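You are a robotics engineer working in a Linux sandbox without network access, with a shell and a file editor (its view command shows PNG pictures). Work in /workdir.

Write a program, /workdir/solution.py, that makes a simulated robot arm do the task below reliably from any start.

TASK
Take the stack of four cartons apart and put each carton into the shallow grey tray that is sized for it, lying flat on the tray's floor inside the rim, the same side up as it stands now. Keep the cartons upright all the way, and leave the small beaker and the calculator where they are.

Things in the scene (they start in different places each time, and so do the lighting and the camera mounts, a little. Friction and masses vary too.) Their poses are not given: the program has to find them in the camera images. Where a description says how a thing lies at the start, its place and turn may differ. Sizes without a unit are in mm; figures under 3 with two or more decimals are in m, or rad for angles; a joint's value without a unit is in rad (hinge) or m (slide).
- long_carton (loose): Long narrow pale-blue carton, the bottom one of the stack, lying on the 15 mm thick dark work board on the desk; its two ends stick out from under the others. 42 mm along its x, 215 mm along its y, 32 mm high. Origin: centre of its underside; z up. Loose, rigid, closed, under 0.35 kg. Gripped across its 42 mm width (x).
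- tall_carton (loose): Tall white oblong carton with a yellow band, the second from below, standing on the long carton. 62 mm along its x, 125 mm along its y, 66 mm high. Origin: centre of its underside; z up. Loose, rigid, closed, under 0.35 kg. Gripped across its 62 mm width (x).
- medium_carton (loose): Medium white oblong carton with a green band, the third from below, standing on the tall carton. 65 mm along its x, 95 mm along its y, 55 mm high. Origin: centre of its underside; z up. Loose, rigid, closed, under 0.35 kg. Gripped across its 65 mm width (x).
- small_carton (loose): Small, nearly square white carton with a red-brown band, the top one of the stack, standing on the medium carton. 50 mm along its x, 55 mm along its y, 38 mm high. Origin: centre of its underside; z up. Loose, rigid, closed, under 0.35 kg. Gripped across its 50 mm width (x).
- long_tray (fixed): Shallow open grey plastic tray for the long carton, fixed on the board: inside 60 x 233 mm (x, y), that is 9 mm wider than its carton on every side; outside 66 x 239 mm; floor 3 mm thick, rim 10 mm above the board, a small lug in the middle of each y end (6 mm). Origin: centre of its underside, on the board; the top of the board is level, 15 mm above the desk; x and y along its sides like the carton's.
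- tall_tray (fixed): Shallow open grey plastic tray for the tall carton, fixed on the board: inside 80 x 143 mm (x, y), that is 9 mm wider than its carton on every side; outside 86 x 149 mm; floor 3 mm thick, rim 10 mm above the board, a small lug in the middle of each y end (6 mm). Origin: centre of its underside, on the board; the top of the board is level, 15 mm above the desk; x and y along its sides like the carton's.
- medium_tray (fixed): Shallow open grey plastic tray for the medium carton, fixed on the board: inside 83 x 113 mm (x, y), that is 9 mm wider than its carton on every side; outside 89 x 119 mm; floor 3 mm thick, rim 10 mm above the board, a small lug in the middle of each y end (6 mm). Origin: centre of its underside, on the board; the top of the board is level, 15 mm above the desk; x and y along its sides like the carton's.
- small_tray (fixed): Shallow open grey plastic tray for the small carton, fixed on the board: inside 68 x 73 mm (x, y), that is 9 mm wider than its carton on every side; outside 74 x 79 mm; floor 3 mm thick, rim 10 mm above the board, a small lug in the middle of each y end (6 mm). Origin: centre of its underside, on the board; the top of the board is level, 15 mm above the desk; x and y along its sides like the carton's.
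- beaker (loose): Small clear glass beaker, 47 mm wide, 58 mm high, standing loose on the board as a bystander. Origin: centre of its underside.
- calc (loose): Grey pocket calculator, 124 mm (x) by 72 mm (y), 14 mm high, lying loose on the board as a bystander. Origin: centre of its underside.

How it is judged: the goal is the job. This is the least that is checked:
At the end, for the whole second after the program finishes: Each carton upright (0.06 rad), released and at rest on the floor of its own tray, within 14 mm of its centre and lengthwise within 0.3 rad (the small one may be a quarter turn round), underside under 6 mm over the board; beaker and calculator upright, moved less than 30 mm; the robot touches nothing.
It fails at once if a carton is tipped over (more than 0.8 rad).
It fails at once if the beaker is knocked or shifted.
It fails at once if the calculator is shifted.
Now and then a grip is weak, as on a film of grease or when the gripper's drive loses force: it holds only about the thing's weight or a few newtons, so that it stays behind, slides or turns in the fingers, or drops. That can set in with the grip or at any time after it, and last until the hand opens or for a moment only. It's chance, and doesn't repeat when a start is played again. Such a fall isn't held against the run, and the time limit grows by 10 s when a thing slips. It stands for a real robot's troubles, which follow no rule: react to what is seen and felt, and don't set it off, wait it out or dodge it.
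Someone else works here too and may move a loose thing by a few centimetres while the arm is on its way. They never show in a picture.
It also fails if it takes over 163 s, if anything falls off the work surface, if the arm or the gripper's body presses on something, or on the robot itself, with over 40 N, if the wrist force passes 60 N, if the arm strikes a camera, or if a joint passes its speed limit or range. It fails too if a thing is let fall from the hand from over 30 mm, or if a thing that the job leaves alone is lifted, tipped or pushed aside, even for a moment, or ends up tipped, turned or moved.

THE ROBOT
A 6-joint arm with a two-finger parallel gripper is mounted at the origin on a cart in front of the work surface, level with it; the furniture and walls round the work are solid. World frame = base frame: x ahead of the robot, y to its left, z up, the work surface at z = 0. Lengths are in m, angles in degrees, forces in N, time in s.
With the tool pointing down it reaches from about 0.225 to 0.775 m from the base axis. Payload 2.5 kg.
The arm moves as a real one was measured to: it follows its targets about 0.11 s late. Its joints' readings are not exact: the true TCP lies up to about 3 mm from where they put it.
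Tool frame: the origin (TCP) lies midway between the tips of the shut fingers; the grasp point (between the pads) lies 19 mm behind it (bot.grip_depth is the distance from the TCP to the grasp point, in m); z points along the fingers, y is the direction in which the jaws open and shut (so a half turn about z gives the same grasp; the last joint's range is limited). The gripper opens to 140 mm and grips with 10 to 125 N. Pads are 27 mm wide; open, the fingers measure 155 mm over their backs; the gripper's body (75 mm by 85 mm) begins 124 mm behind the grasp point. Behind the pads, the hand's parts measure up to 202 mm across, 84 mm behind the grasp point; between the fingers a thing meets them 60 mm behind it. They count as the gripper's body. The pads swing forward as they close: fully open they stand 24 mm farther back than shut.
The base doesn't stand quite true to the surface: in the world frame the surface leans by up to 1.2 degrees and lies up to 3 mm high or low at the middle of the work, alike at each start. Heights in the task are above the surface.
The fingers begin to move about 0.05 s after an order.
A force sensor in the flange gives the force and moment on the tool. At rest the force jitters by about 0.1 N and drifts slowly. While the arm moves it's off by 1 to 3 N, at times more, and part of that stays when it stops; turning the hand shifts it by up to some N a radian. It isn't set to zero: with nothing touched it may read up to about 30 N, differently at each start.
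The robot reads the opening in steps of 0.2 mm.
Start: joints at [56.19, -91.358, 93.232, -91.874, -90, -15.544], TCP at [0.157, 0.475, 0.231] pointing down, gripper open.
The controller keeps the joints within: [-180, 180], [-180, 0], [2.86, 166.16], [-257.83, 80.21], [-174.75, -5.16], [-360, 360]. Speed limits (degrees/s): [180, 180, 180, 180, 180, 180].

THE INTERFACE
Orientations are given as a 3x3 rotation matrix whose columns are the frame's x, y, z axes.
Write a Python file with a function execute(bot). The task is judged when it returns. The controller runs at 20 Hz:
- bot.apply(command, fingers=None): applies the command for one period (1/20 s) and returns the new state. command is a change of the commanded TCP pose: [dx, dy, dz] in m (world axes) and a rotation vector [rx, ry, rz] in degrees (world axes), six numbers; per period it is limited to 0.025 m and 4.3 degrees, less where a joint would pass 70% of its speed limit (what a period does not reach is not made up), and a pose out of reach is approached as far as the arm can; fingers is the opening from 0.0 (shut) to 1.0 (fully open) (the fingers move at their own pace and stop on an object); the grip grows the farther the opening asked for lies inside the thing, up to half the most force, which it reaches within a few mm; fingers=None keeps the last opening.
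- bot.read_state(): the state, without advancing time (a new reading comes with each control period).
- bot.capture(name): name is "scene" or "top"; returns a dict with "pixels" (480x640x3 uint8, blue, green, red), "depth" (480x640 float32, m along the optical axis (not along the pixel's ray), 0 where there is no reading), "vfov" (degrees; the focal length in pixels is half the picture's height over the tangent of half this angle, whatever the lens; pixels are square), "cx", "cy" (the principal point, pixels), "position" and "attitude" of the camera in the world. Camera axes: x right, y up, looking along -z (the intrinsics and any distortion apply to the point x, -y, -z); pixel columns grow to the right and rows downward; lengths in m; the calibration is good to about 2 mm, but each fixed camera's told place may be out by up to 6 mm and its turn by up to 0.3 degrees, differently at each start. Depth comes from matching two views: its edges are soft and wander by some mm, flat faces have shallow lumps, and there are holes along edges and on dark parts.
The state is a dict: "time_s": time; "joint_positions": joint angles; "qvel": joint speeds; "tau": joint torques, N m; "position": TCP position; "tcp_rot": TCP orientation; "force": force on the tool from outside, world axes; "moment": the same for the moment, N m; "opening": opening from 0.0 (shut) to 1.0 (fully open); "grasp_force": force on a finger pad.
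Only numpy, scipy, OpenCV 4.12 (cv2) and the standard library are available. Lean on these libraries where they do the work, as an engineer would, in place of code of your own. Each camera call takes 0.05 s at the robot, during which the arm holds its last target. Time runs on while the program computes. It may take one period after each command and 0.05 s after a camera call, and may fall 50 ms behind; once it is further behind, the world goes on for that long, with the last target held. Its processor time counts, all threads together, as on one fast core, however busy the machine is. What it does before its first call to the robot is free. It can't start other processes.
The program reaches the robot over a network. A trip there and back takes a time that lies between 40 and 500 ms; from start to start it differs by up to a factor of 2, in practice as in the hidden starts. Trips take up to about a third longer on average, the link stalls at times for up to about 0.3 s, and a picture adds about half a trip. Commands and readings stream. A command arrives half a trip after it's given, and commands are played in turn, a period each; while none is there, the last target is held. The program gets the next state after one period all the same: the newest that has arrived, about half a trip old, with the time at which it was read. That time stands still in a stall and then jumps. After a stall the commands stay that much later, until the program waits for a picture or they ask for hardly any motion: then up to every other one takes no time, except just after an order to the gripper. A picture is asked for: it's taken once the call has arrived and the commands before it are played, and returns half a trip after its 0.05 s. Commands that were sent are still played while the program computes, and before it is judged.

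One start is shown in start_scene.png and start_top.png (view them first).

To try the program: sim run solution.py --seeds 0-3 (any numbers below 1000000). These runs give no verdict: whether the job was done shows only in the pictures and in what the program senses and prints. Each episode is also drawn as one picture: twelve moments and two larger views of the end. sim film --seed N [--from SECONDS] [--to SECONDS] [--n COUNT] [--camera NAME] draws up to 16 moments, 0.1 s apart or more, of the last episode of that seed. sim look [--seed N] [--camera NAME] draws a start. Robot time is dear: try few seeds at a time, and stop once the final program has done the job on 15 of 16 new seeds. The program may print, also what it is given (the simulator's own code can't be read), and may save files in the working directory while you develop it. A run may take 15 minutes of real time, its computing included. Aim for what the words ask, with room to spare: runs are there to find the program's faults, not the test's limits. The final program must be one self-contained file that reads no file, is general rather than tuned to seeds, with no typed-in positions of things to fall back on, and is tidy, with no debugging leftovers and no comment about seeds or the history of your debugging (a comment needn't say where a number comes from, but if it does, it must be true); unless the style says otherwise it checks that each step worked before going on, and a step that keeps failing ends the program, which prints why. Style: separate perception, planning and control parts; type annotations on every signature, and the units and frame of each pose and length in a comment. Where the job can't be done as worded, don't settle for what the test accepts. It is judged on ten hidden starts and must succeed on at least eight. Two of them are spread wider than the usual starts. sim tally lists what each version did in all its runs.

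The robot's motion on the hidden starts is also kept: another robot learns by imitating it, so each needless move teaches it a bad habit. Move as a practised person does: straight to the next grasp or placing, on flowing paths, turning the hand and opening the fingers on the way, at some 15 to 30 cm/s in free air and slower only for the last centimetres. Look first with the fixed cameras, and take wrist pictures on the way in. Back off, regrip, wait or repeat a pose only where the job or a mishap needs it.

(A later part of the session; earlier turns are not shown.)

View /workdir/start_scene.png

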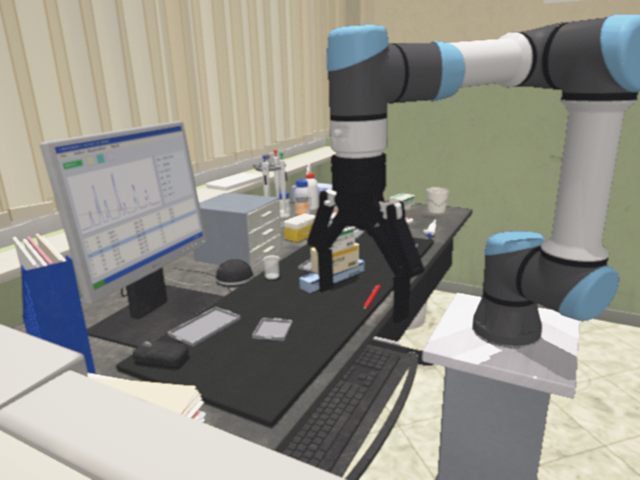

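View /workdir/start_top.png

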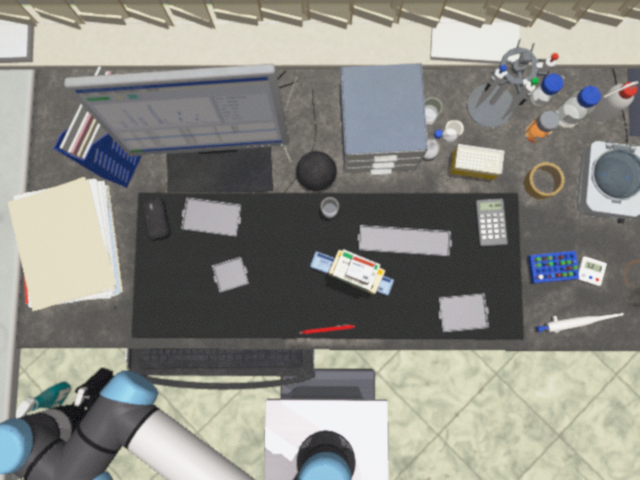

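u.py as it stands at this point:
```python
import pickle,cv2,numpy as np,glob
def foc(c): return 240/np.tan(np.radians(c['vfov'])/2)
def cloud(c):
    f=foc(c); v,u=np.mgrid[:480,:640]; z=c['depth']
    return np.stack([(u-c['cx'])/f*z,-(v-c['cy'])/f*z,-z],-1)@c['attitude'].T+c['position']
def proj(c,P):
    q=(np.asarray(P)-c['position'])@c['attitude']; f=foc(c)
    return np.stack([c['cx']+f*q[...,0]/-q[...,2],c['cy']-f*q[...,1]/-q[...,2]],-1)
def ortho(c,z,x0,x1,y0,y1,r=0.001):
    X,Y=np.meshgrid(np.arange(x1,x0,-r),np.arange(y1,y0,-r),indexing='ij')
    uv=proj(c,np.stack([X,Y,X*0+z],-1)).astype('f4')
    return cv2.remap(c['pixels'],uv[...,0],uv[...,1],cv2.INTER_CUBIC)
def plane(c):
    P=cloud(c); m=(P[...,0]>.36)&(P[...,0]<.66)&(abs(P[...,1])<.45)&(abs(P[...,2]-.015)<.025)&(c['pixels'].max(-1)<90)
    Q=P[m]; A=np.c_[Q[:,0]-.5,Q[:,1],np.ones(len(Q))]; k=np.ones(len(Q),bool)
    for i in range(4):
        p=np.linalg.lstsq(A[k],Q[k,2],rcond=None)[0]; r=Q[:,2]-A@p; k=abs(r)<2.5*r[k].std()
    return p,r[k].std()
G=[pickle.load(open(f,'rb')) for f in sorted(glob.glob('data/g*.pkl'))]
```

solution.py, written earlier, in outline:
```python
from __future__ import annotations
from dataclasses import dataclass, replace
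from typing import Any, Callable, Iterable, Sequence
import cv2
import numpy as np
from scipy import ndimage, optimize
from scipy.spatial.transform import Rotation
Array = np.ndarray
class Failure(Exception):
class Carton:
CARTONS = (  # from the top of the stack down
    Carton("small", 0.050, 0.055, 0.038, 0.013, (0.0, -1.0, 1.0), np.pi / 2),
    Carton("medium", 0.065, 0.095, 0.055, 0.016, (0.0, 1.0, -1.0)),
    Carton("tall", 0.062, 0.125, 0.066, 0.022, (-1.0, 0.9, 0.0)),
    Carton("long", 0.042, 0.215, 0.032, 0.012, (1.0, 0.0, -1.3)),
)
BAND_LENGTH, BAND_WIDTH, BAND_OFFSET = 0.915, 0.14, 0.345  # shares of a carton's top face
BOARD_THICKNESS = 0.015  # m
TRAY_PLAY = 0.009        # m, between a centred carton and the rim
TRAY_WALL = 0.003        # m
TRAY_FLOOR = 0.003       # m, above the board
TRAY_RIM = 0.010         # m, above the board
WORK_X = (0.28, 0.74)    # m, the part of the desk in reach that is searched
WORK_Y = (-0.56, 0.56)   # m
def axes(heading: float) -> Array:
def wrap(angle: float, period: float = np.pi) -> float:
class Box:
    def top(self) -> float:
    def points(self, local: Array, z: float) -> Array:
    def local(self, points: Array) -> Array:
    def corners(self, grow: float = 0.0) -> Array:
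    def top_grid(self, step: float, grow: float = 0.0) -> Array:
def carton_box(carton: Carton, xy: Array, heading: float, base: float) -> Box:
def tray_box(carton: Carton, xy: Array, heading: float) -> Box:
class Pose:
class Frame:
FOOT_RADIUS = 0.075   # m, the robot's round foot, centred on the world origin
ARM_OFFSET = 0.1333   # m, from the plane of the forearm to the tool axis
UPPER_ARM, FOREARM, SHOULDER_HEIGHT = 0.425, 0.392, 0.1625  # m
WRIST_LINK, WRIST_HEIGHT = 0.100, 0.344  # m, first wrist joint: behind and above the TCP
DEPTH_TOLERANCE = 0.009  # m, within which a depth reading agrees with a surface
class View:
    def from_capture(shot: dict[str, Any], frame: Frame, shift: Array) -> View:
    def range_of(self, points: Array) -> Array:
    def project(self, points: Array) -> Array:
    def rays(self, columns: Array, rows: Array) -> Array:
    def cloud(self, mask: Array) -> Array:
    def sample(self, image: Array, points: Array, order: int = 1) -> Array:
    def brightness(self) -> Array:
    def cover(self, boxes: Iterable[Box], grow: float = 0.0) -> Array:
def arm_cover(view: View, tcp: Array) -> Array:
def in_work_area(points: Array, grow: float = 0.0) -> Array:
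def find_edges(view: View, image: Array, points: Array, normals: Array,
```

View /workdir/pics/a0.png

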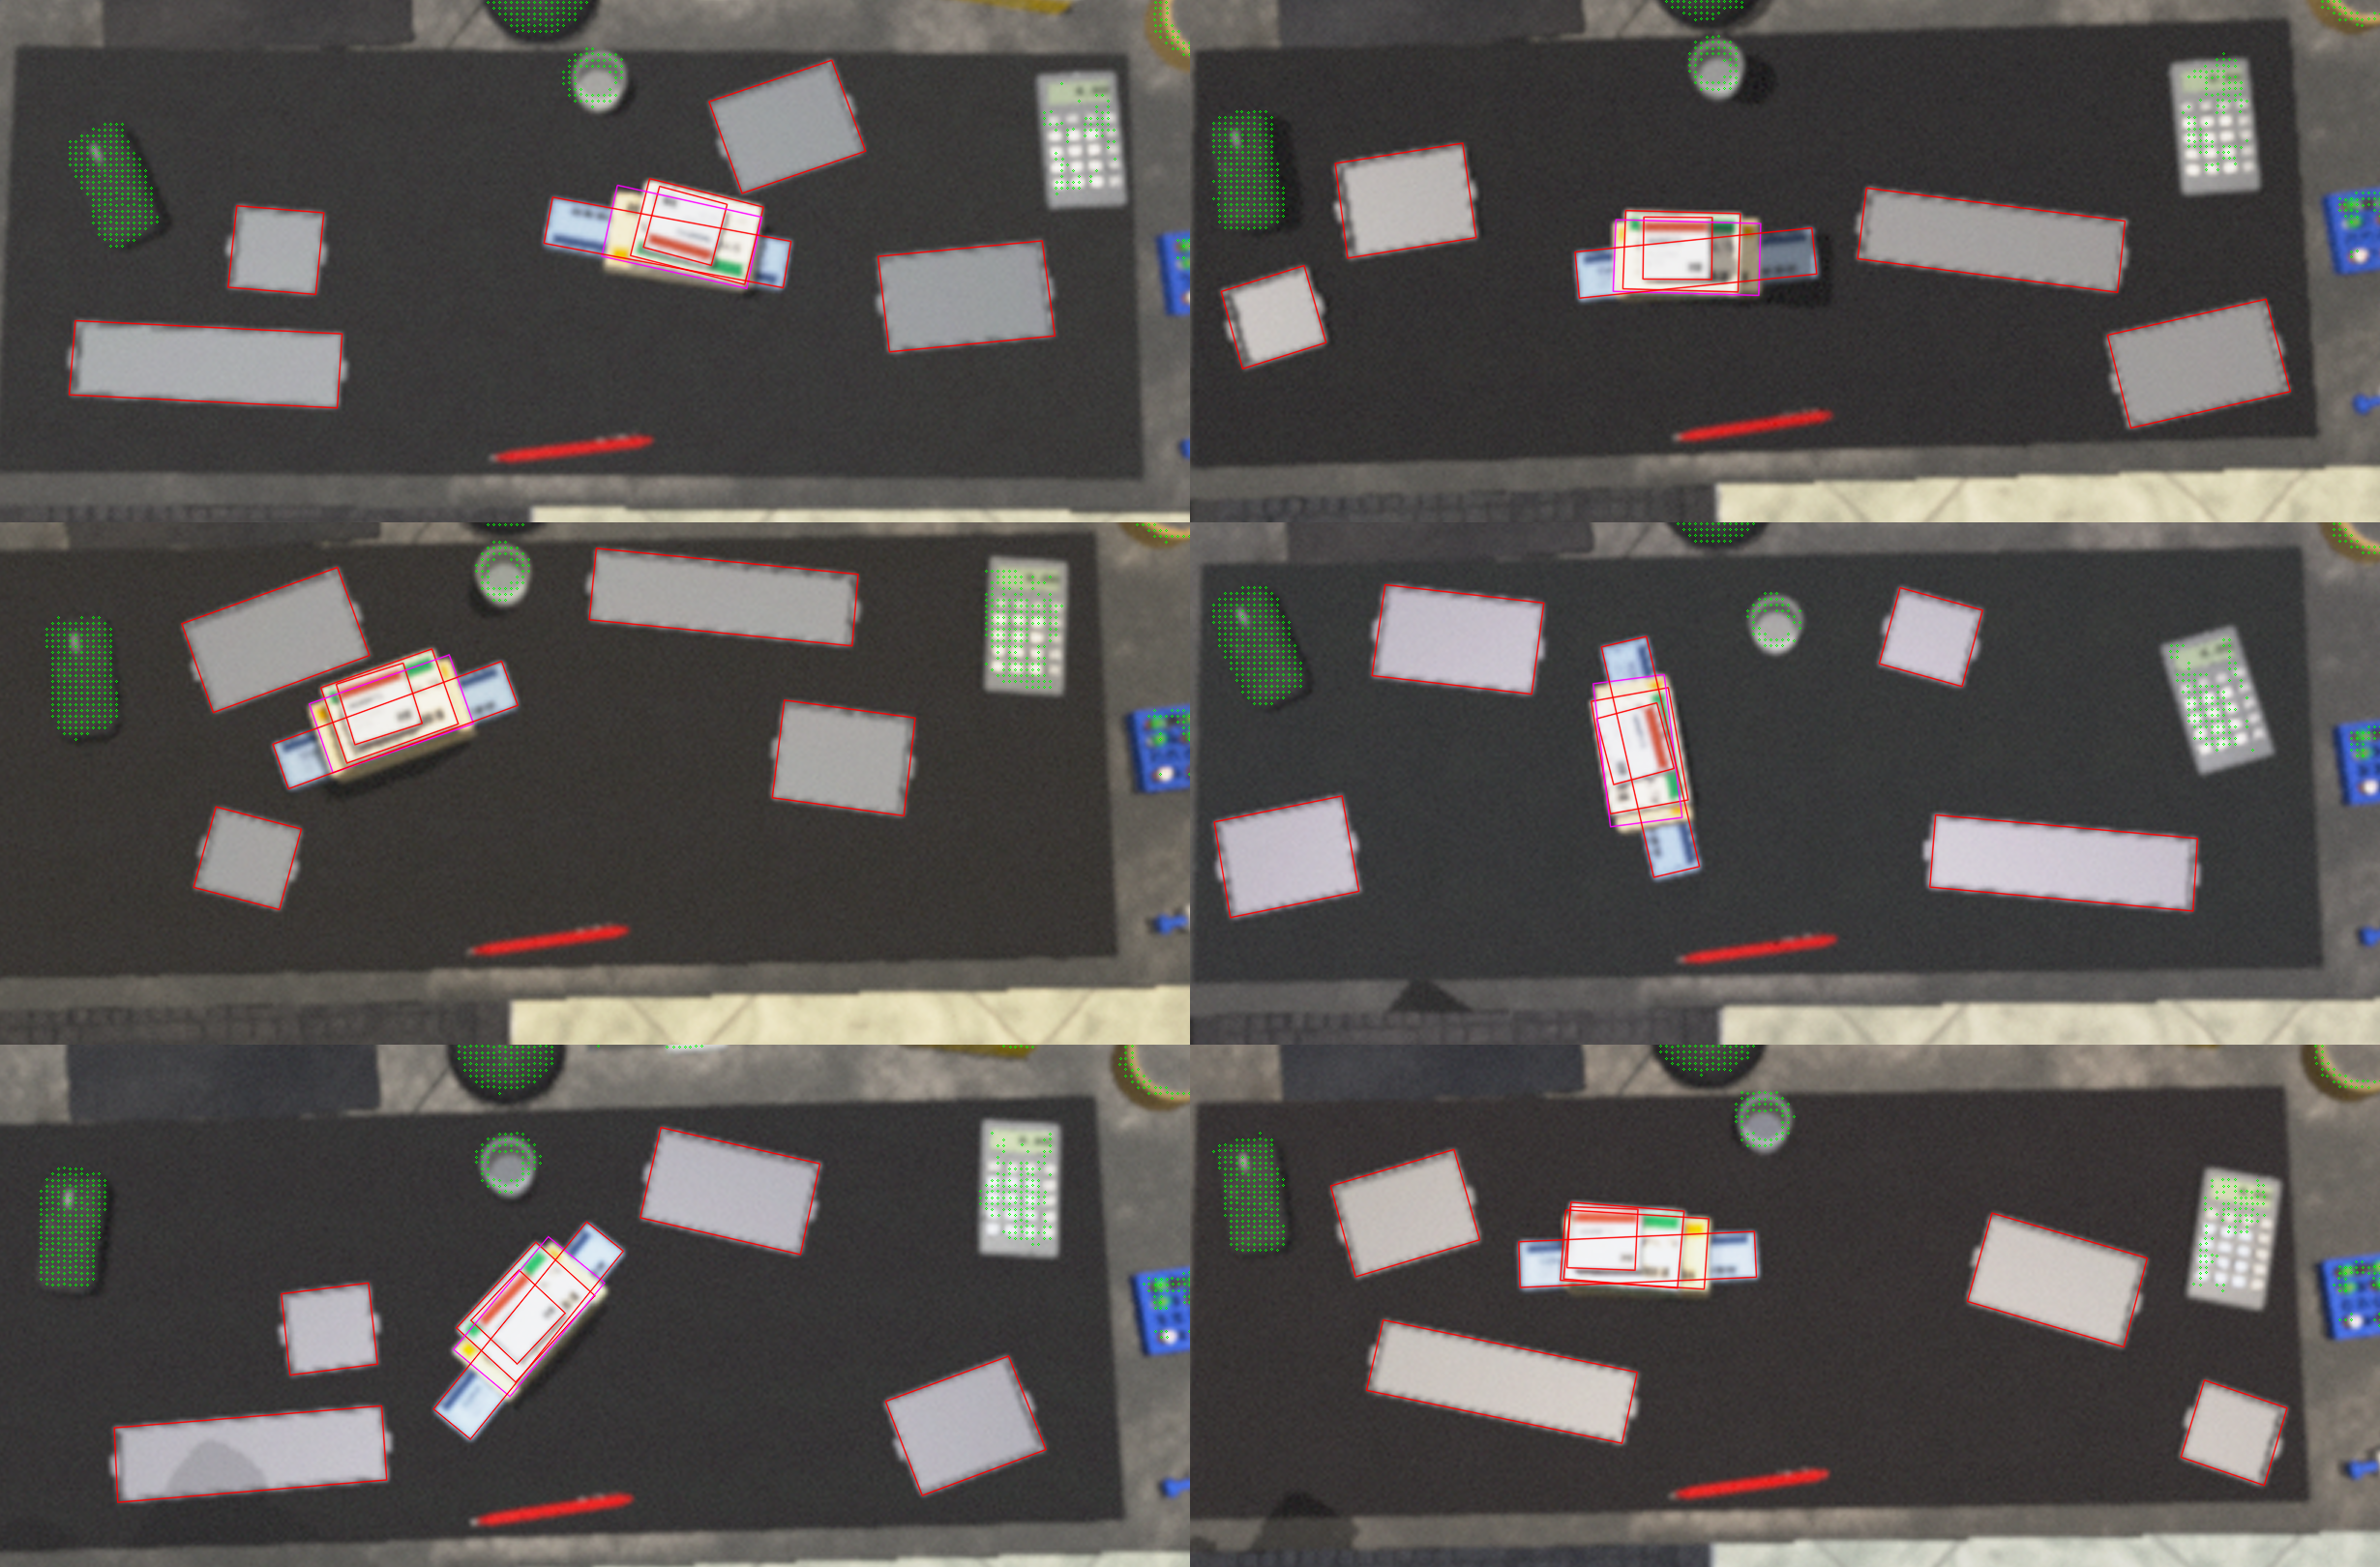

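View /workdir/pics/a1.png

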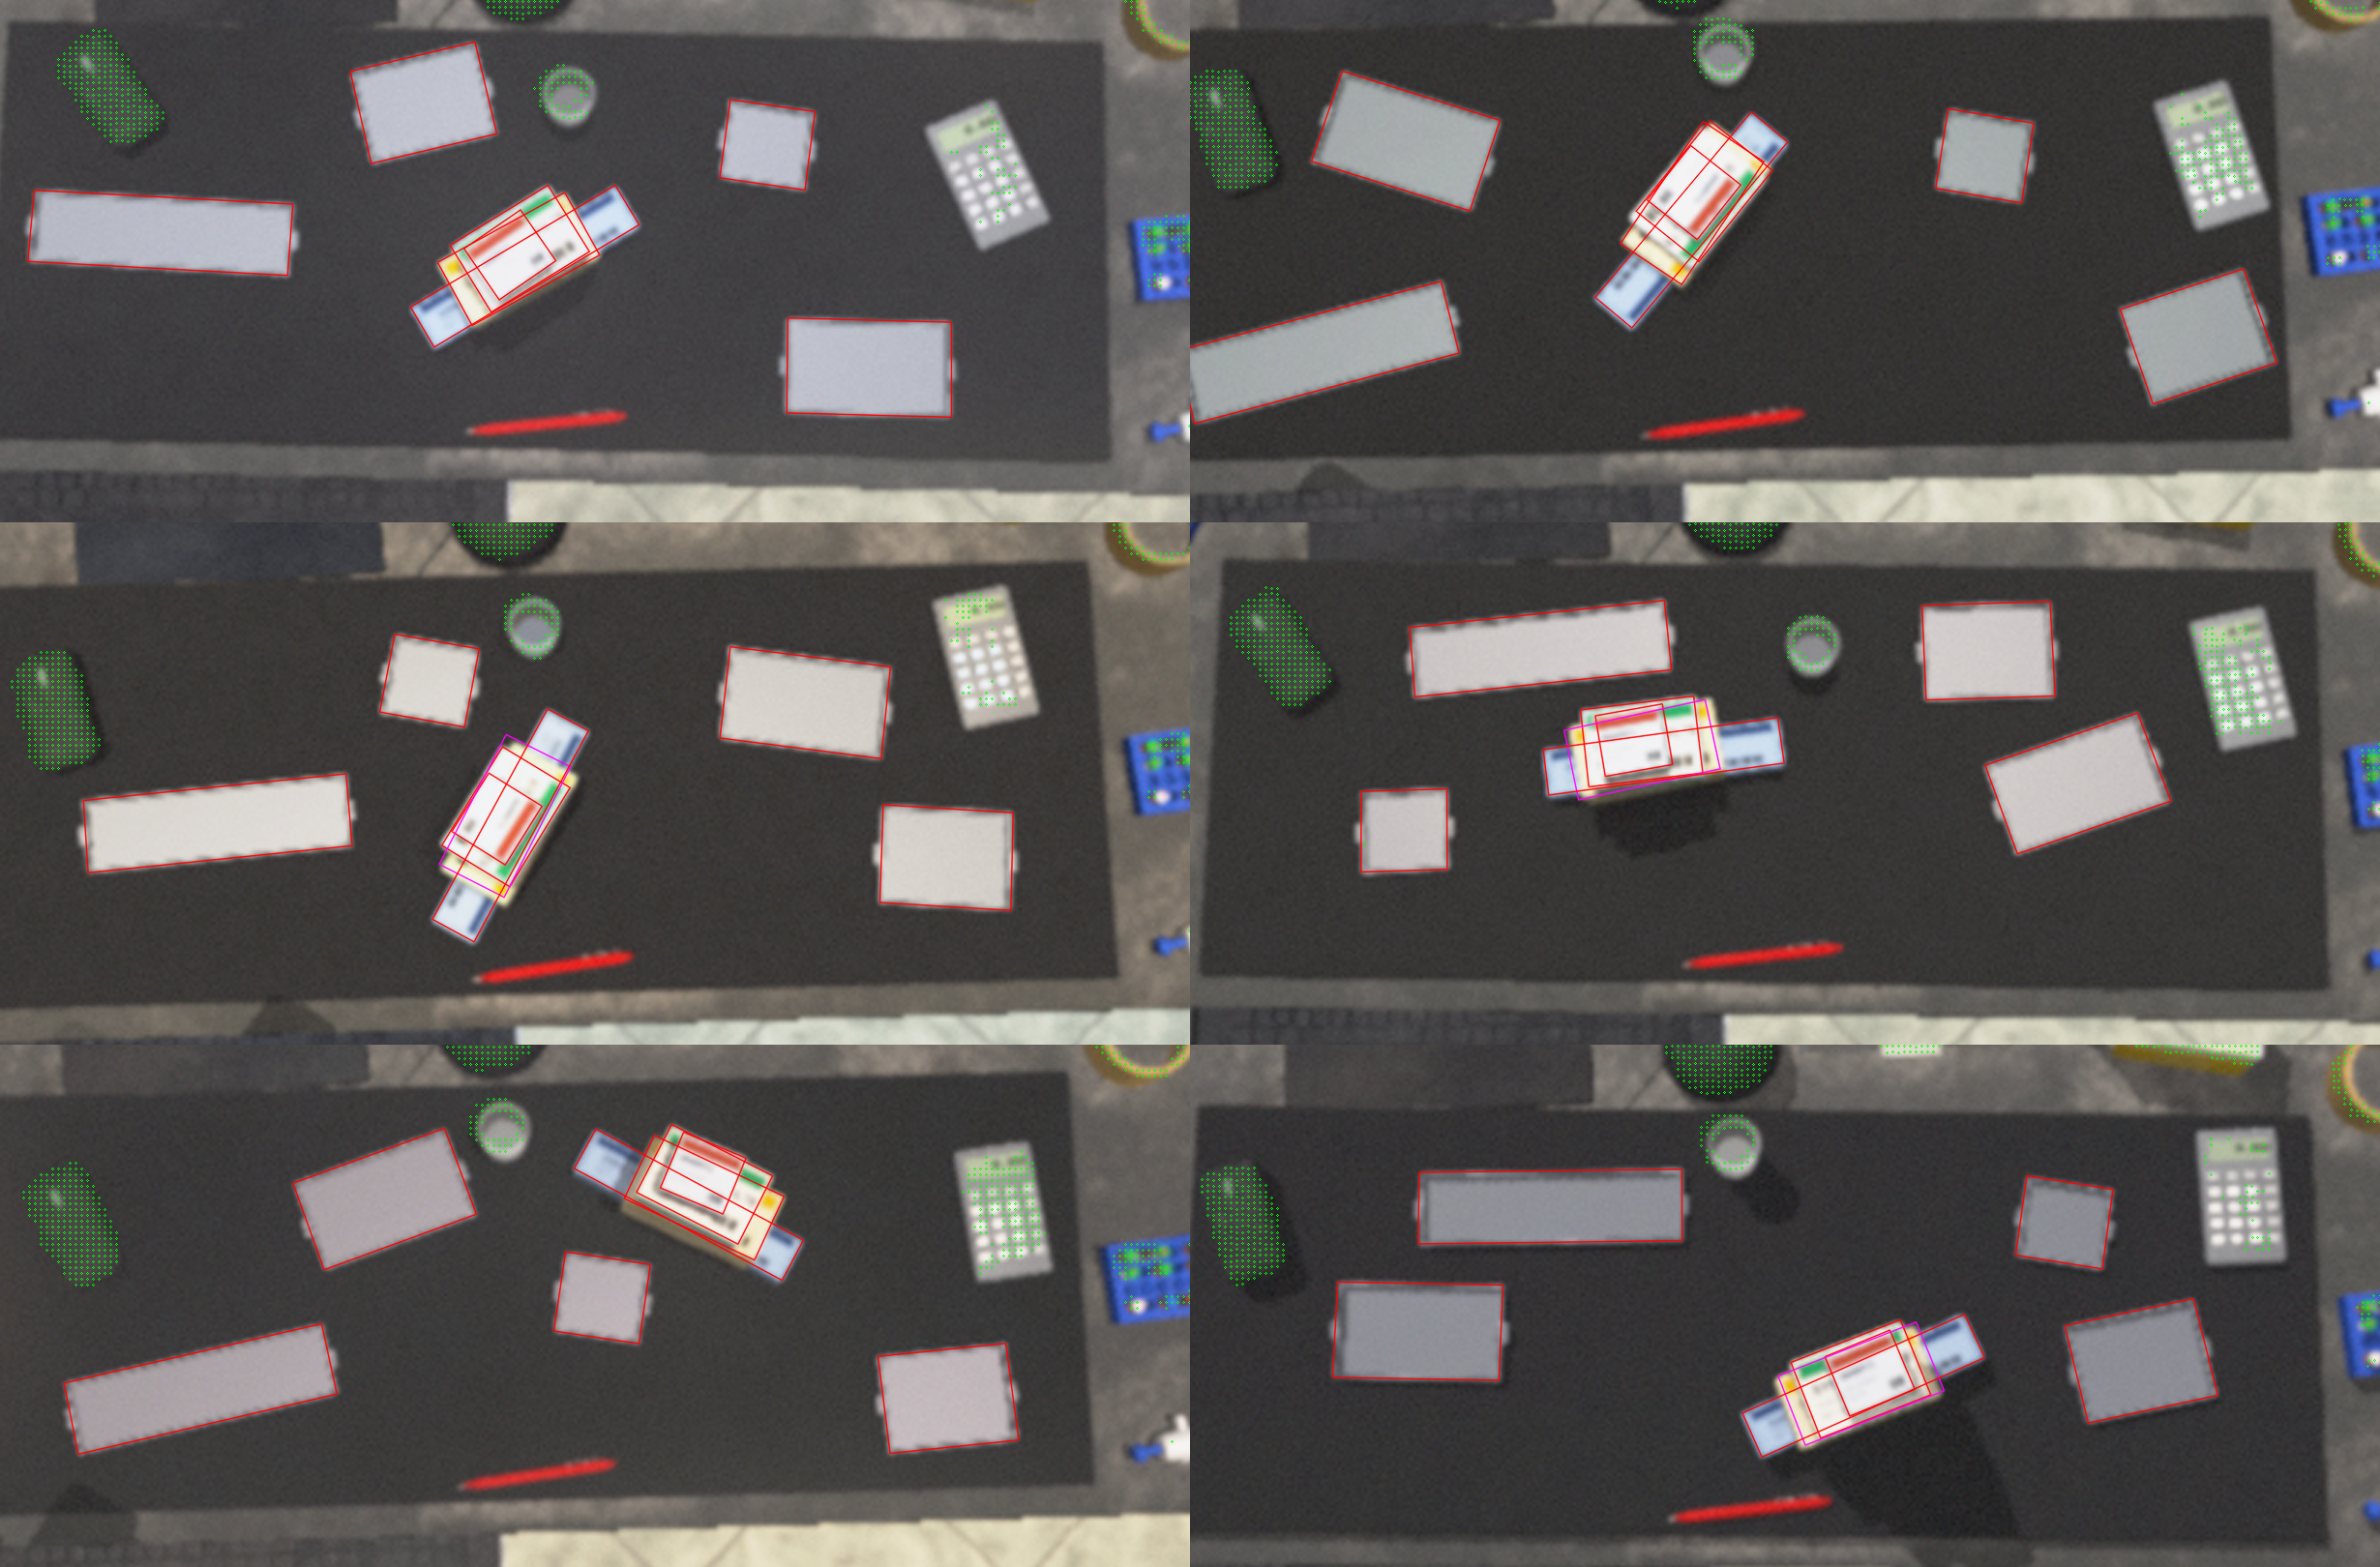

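```bash
cd /workdir; cat > t2.py <<'E'
from u import *
import solution as S
orig=S.snap; last={}
def snap(view,box,z,cs,hidden,reach):
    r=orig(view,box,z,cs,hidden,reach); last.setdefault(round(box.length,3),[]).append((box,r)); return r
S.snap=snap
ims=[]
for i,d in enumerate(G):
  for key in('top0','top2','top3'):
    last.clear(); sc=S.Scene(d[key],d['scene1'],d['state']['position'])
    o=f'{i} '
    for L in(.095,.125,.215):
        if L not in last: o+=' none '; continue
        b0=last[L][0][0]; b,sup=last[L][-1][1]
        if key=='top0': last_ref=globals().setdefault('ref',{}); ref[L]=b
        o+=f' | {sup} rough {np.round(ref[L].local(b0.xy)*1e3)} fine {np.round(ref[L].local(b.xy)*1e3,1)} {np.degrees(S.wrap(b.heading-ref[L].heading)):.1f}'
    print(o)
  v=sc.view; u0,v0=v.project(np.r_[sc.cartons[S.CARTONS[2]].xy,.1]).astype(int); k=6
  im=cv2.resize(v.pixels[v0-35:v0+35,u0-35:u0+35].astype('u1'),None,fx=k,fy=k,interpolation=cv2.INTER_CUBIC)
  for L,col in((.095,(0,0,255)),(.125,(255,0,0))):
    if L in last:
        p=(v.project(last[L][-1][1][0].corners()[4:])-[u0-35,v0-35]+.5)*k-.5; cv2.polylines(im,[np.round(p).astype('i4')],True,col,1)
  ims.append(im)
cv2.imwrite('pics/z.png',np.vstack([np.hstack(ims[i:i+4]) for i in range(0,12,4)]))
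E
OMP_NUM_THREADS=1 python3 t2.py
```

View /workdir/pics/z.png

```text
0  | [23. 29.] rough [-2. -0.] fine [0. 0.] 0.0 | [ 0. 14.] rough [-3.  1.] fine [0. 0.] 0.0 | [21. 35.] rough [0. 1.] fine [0. 0.] 0.0
0  | [23. 29.] rough [ 1. -1.] fine [0.1 0.2] -0.0 | [ 5. 10.] rough [-3.  2.] fine [-4.9  0.6] -0.7 | [21. 36.] rough [ 1. -0.] fine [-0. -0.] 0.0
0  | [23. 29.] rough [ 3. -1.] fine [0.2 0.1] -0.1 | [ 0. 14.] rough [-3.  1.] fine [ 0.4 -0.8] 0.9 | [23. 36.] rough [-2.  0.] fine [ 0.  -0.1] 0.0
1  | [12. 31.] rough [-2.  2.] fine [0. 0.] 0.0 | [22.  7.] rough [ 1. -1.] fine [0. 0.] 0.0 | [18. 30.] rough [-3. -3.] fine [0. 0.] 0.0
1  | [12. 31.] rough [-3.  2.] fine [ 0.1 -0.1] -0.0 | [22.  7.] rough [-3.  1.] fine [0.  0.2] 0.1 | [19. 28.] rough [-3. -1.] fine [ 0.1 -0. ] 0.1
1  | [12. 31.] rough [0. 3.] fine [0.1 0.1] 0.0 | [21.  7.] rough [-1. -1.] fine [-0.1  0.2] 0.1 | [19. 32.] rough [-3. -1.] fine [ 0.4 -0. ] 0.1
2  | [24. 20.] rough [3. 2.] fine [0. 0.] 0.0 | [19.  6.] rough [2. 2.] fine [0. 0.] 0.0 | [25. 36.] rough [2. 2.] fine [0. 0.] 0.0
2  | [24. 20.] rough [1. 3.] fine [-0.  -0.1] 0.1 | [22.  6.] rough [-2.  3.] fine [-0.   0.1] -0.1 | [26. 34.] rough [-1.  1.] fine [0. 0.] 0.0
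2  | [24. 19.] rough [1. 3.] fine [0.1 0. ] 0.2 | [19.  6.] rough [-0.  3.] fine [0.1 0.1] 0.1 | [26. 37.] rough [1. 0.] fine [-0.1  0.2] -0.0
3  | [11. 31.] rough [-2. -0.] fine [0. 0.] 0.0 | [17.  5.] rough [-3. -3.] fine [0. 0.] 0.0 | [13. 40.] rough [-1. -2.] fine [0. 0.] 0.0
3  | [11. 32.] rough [-2. -2.] fine [-0.4  0. ] 0.1 | [17.  5.] rough [-3. -1.] fine [-0.3 -0. ] 0.2 | [13. 41.] rough [-1. -0.] fine [-0.1  0.1] -0.0
3  | [11. 32.] rough [ 0. -2.] fine [-0.3  0.1] 0.1 | [17.  4.] rough [-1. -1.] fine [ 0.  -0.1] 0.2 | [10. 41.] rough [-1. -2.] fine [-0.1  0.1] 0.1
4  | [12. 31.] rough [1. 3.] fine [0. 0.] 0.0 | [20.  6.] rough [2. 2.] fine [0. 0.] 0.0 | [19. 27.] rough [-1.  0.] fine [0. 0.] 0.0
4  | [12. 30.] rough [-0.  2.] fine [0.3 0.3] -0.0 | [20.  8.] rough [1. 1.] fine [ 0.3 -0.2] -0.2 | [18. 32.] rough [0. 0.] fine [ 0.  -0.1] -0.0
4  | [12. 31.] rough [-1.  1.] fine [-0.   0.1] -0.1 | [20.  6.] rough [-1.  2.] fine [-0.  -0.1] -0.1 | [17. 30.] rough [-1.  0.] fine [-0.3 -0.1] -0.1
5  | [ 6. 28.] rough [-2. -0.] fine [0. 0.] 0.0 | [9. 8.] rough [-1.  2.] fine [0. 0.] 0.0 | [13. 35.] rough [-2. -0.] fine [0. 0.] 0.0
5  | [ 6. 28.] rough [-1.  0.] fine [ 0.1 -0. ] 0.1 | [8. 7.] rough [-1. -0.] fine [ 2.4 -5.4] 5.9 | [13. 32.] rough [ 1. -3.] fine [-0.1  0.1] -0.0
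5  | [ 7. 20.] rough [-3.  2.] fine [ 0.4 -0.4] 0.9 | [8. 9.] rough [-0. -3.] fine [ 1.1 -2.7] 3.1 | [13. 31.] rough [ 1. -1.] fine [ 0. -0.] 0.0
6  | [24. 34.] rough [-2.  2.] fine [0. 0.] 0.0 | [28.  9.] rough [-3.  1.] fine [0. 0.] 0.0 | [16. 28.] rough [0. 0.] fine [0. 0.] 0.0
6  | [24. 34.] rough [-0.  4.] fine [ 0.  -0.3] 0.0 | [28.  9.] rough [-1.  2.] fine [-0.  -0.2] 0.2 | [17. 26.] rough [-1.  1.] fine [ 0.1 -0.1] -0.0
6  | [24. 34.] rough [-2.  5.] fine [ 0.2 -0. ] 0.0 | [27.  9.] rough [-2.  3.] fine [ 0. -0.] 0.1 | [17. 27.] rough [-1.  1.] fine [ 0.2 -0.1] 0.0
7  | [14. 30.] rough [ 7. -2.] fine [0. 0.] 0.0 | [ 5. 10.] rough [-3. -2.] fine [0. 0.] 0.0 | [13. 38.] rough [ 1. -0.] fine [0. 0.] 0.0
7  | [10. 33.] rough [11. -4.] fine [ 7.8 -0.3] -0.7 | [13.  9.] rough [-0.  1.] fine [ 0.  -0.2] -0.3 | [13. 35.] rough [ 1. -0.] fine [-0.1 -0.1] -0.0
7  | [10. 37.] rough [ 8. -4.] fine [ 7.7 -0.5] -0.6 | [13.  9.] rough [-2. -0.] fine [ 0.  -0.2] -0.5 | [13. 36.] rough [ 1. -0.] fine [ 0.1 -0.1] -0.1
8  | [12. 34.] rough [-1. -4.] fine [0. 0.] 0.0 | [21.  6.] rough [-3. -6.] fine [0. 0.] 0.0 | [13. 48.] rough [ 1. -2.] fine [0. 0.] 0.0
8  | [11. 33.] rough [-3. -5.] fine [0.1 0.2] 0.0 | [20.  7.] rough [-1. -2.] fine [ 0.  -0.1] -0.0 | [13. 47.] rough [ 1. -1.] fine [ 0.1 -0.1] -0.0
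8  | [12. 34.] rough [-4. -3.] fine [ 0.2 -0.1] 0.0 | [21.  7.] rough [-1. -2.] fine [-0.  -0.3] 0.1 | [13. 47.] rough [ 1. -2.] fine [ 0.  -0.2] -0.0
9  | [13. 27.] rough [-1.  0.] fine [0. 0.] 0.0 | [23.  5.] rough [-5. -2.] fine [0. 0.] 0.0 | [21. 24.] rough [-2. -2.] fine [0. 0.] 0.0
9  | [13. 29.] rough [1. 0.] fine [0.  0.2] 0.0 | [23.  7.] rough [-0. -1.] fine [-0.3 -0.5] -0.6 | [19. 28.] rough [-0. -2.] fine [-0.  -0.1] -0.1
9  | [13. 29.] rough [-0.  2.] fine [-0.  -0.1] -0.0 | [23.  7.] rough [-0. -1.] fine [-0.2 -0.4] -0.5 | [21. 27.] rough [-0. -0.] fine [0.1 0. ] -0.2
10  | [28. 17.] rough [-5.  3.] fine [0. 0.] 0.0 | [18.  8.] rough [-1.  2.] fine [0. 0.] 0.0 | [24. 29.] rough [-1. -1.] fine [0. 0.] 0.0
10  | [27. 17.] rough [-1.  0.] fine [ 0.1 -0.2] -0.1 | [18.  8.] rough [-1. -0.] fine [0.3 0.1] -0.2 | [21. 32.] rough [-2. -2.] fine [ 0.1 -0.2] 0.0
10  | [29. 17.] rough [-4.  0.] fine [ 0.2 -0.3] 0.1 | [27.  8.] rough [-1.  4.] fine [ 0.3 -0.1] 0.1 | [21. 30.] rough [-3. -0.] fine [ 0.3 -0.1] -0.1
11  | [19. 31.] rough [-1.  2.] fine [0. 0.] 0.0 | [18.  5.] rough [3. 2.] fine [0. 0.] 0.0 | [13. 44.] rough [-1. -0.] fine [0. 0.] 0.0
11  | [19. 30.] rough [1. 2.] fine [0.  0.3] -0.1 | [19.  6.] rough [3. 0.] fine [ 0.2 -0. ] 0.0 | [15. 46.] rough [-2.  3.] fine [-0.3  0.1] 0.1
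11  | [19. 31.] rough [-2.  1.] fine [-0.1  0.1] -0.0 | [18.  6.] rough [0. 5.] fine [ 0.  -0.2] 0.1 | [14. 44.] rough [-0.  2.] fine [-0.2 -0. ] 0.1
```

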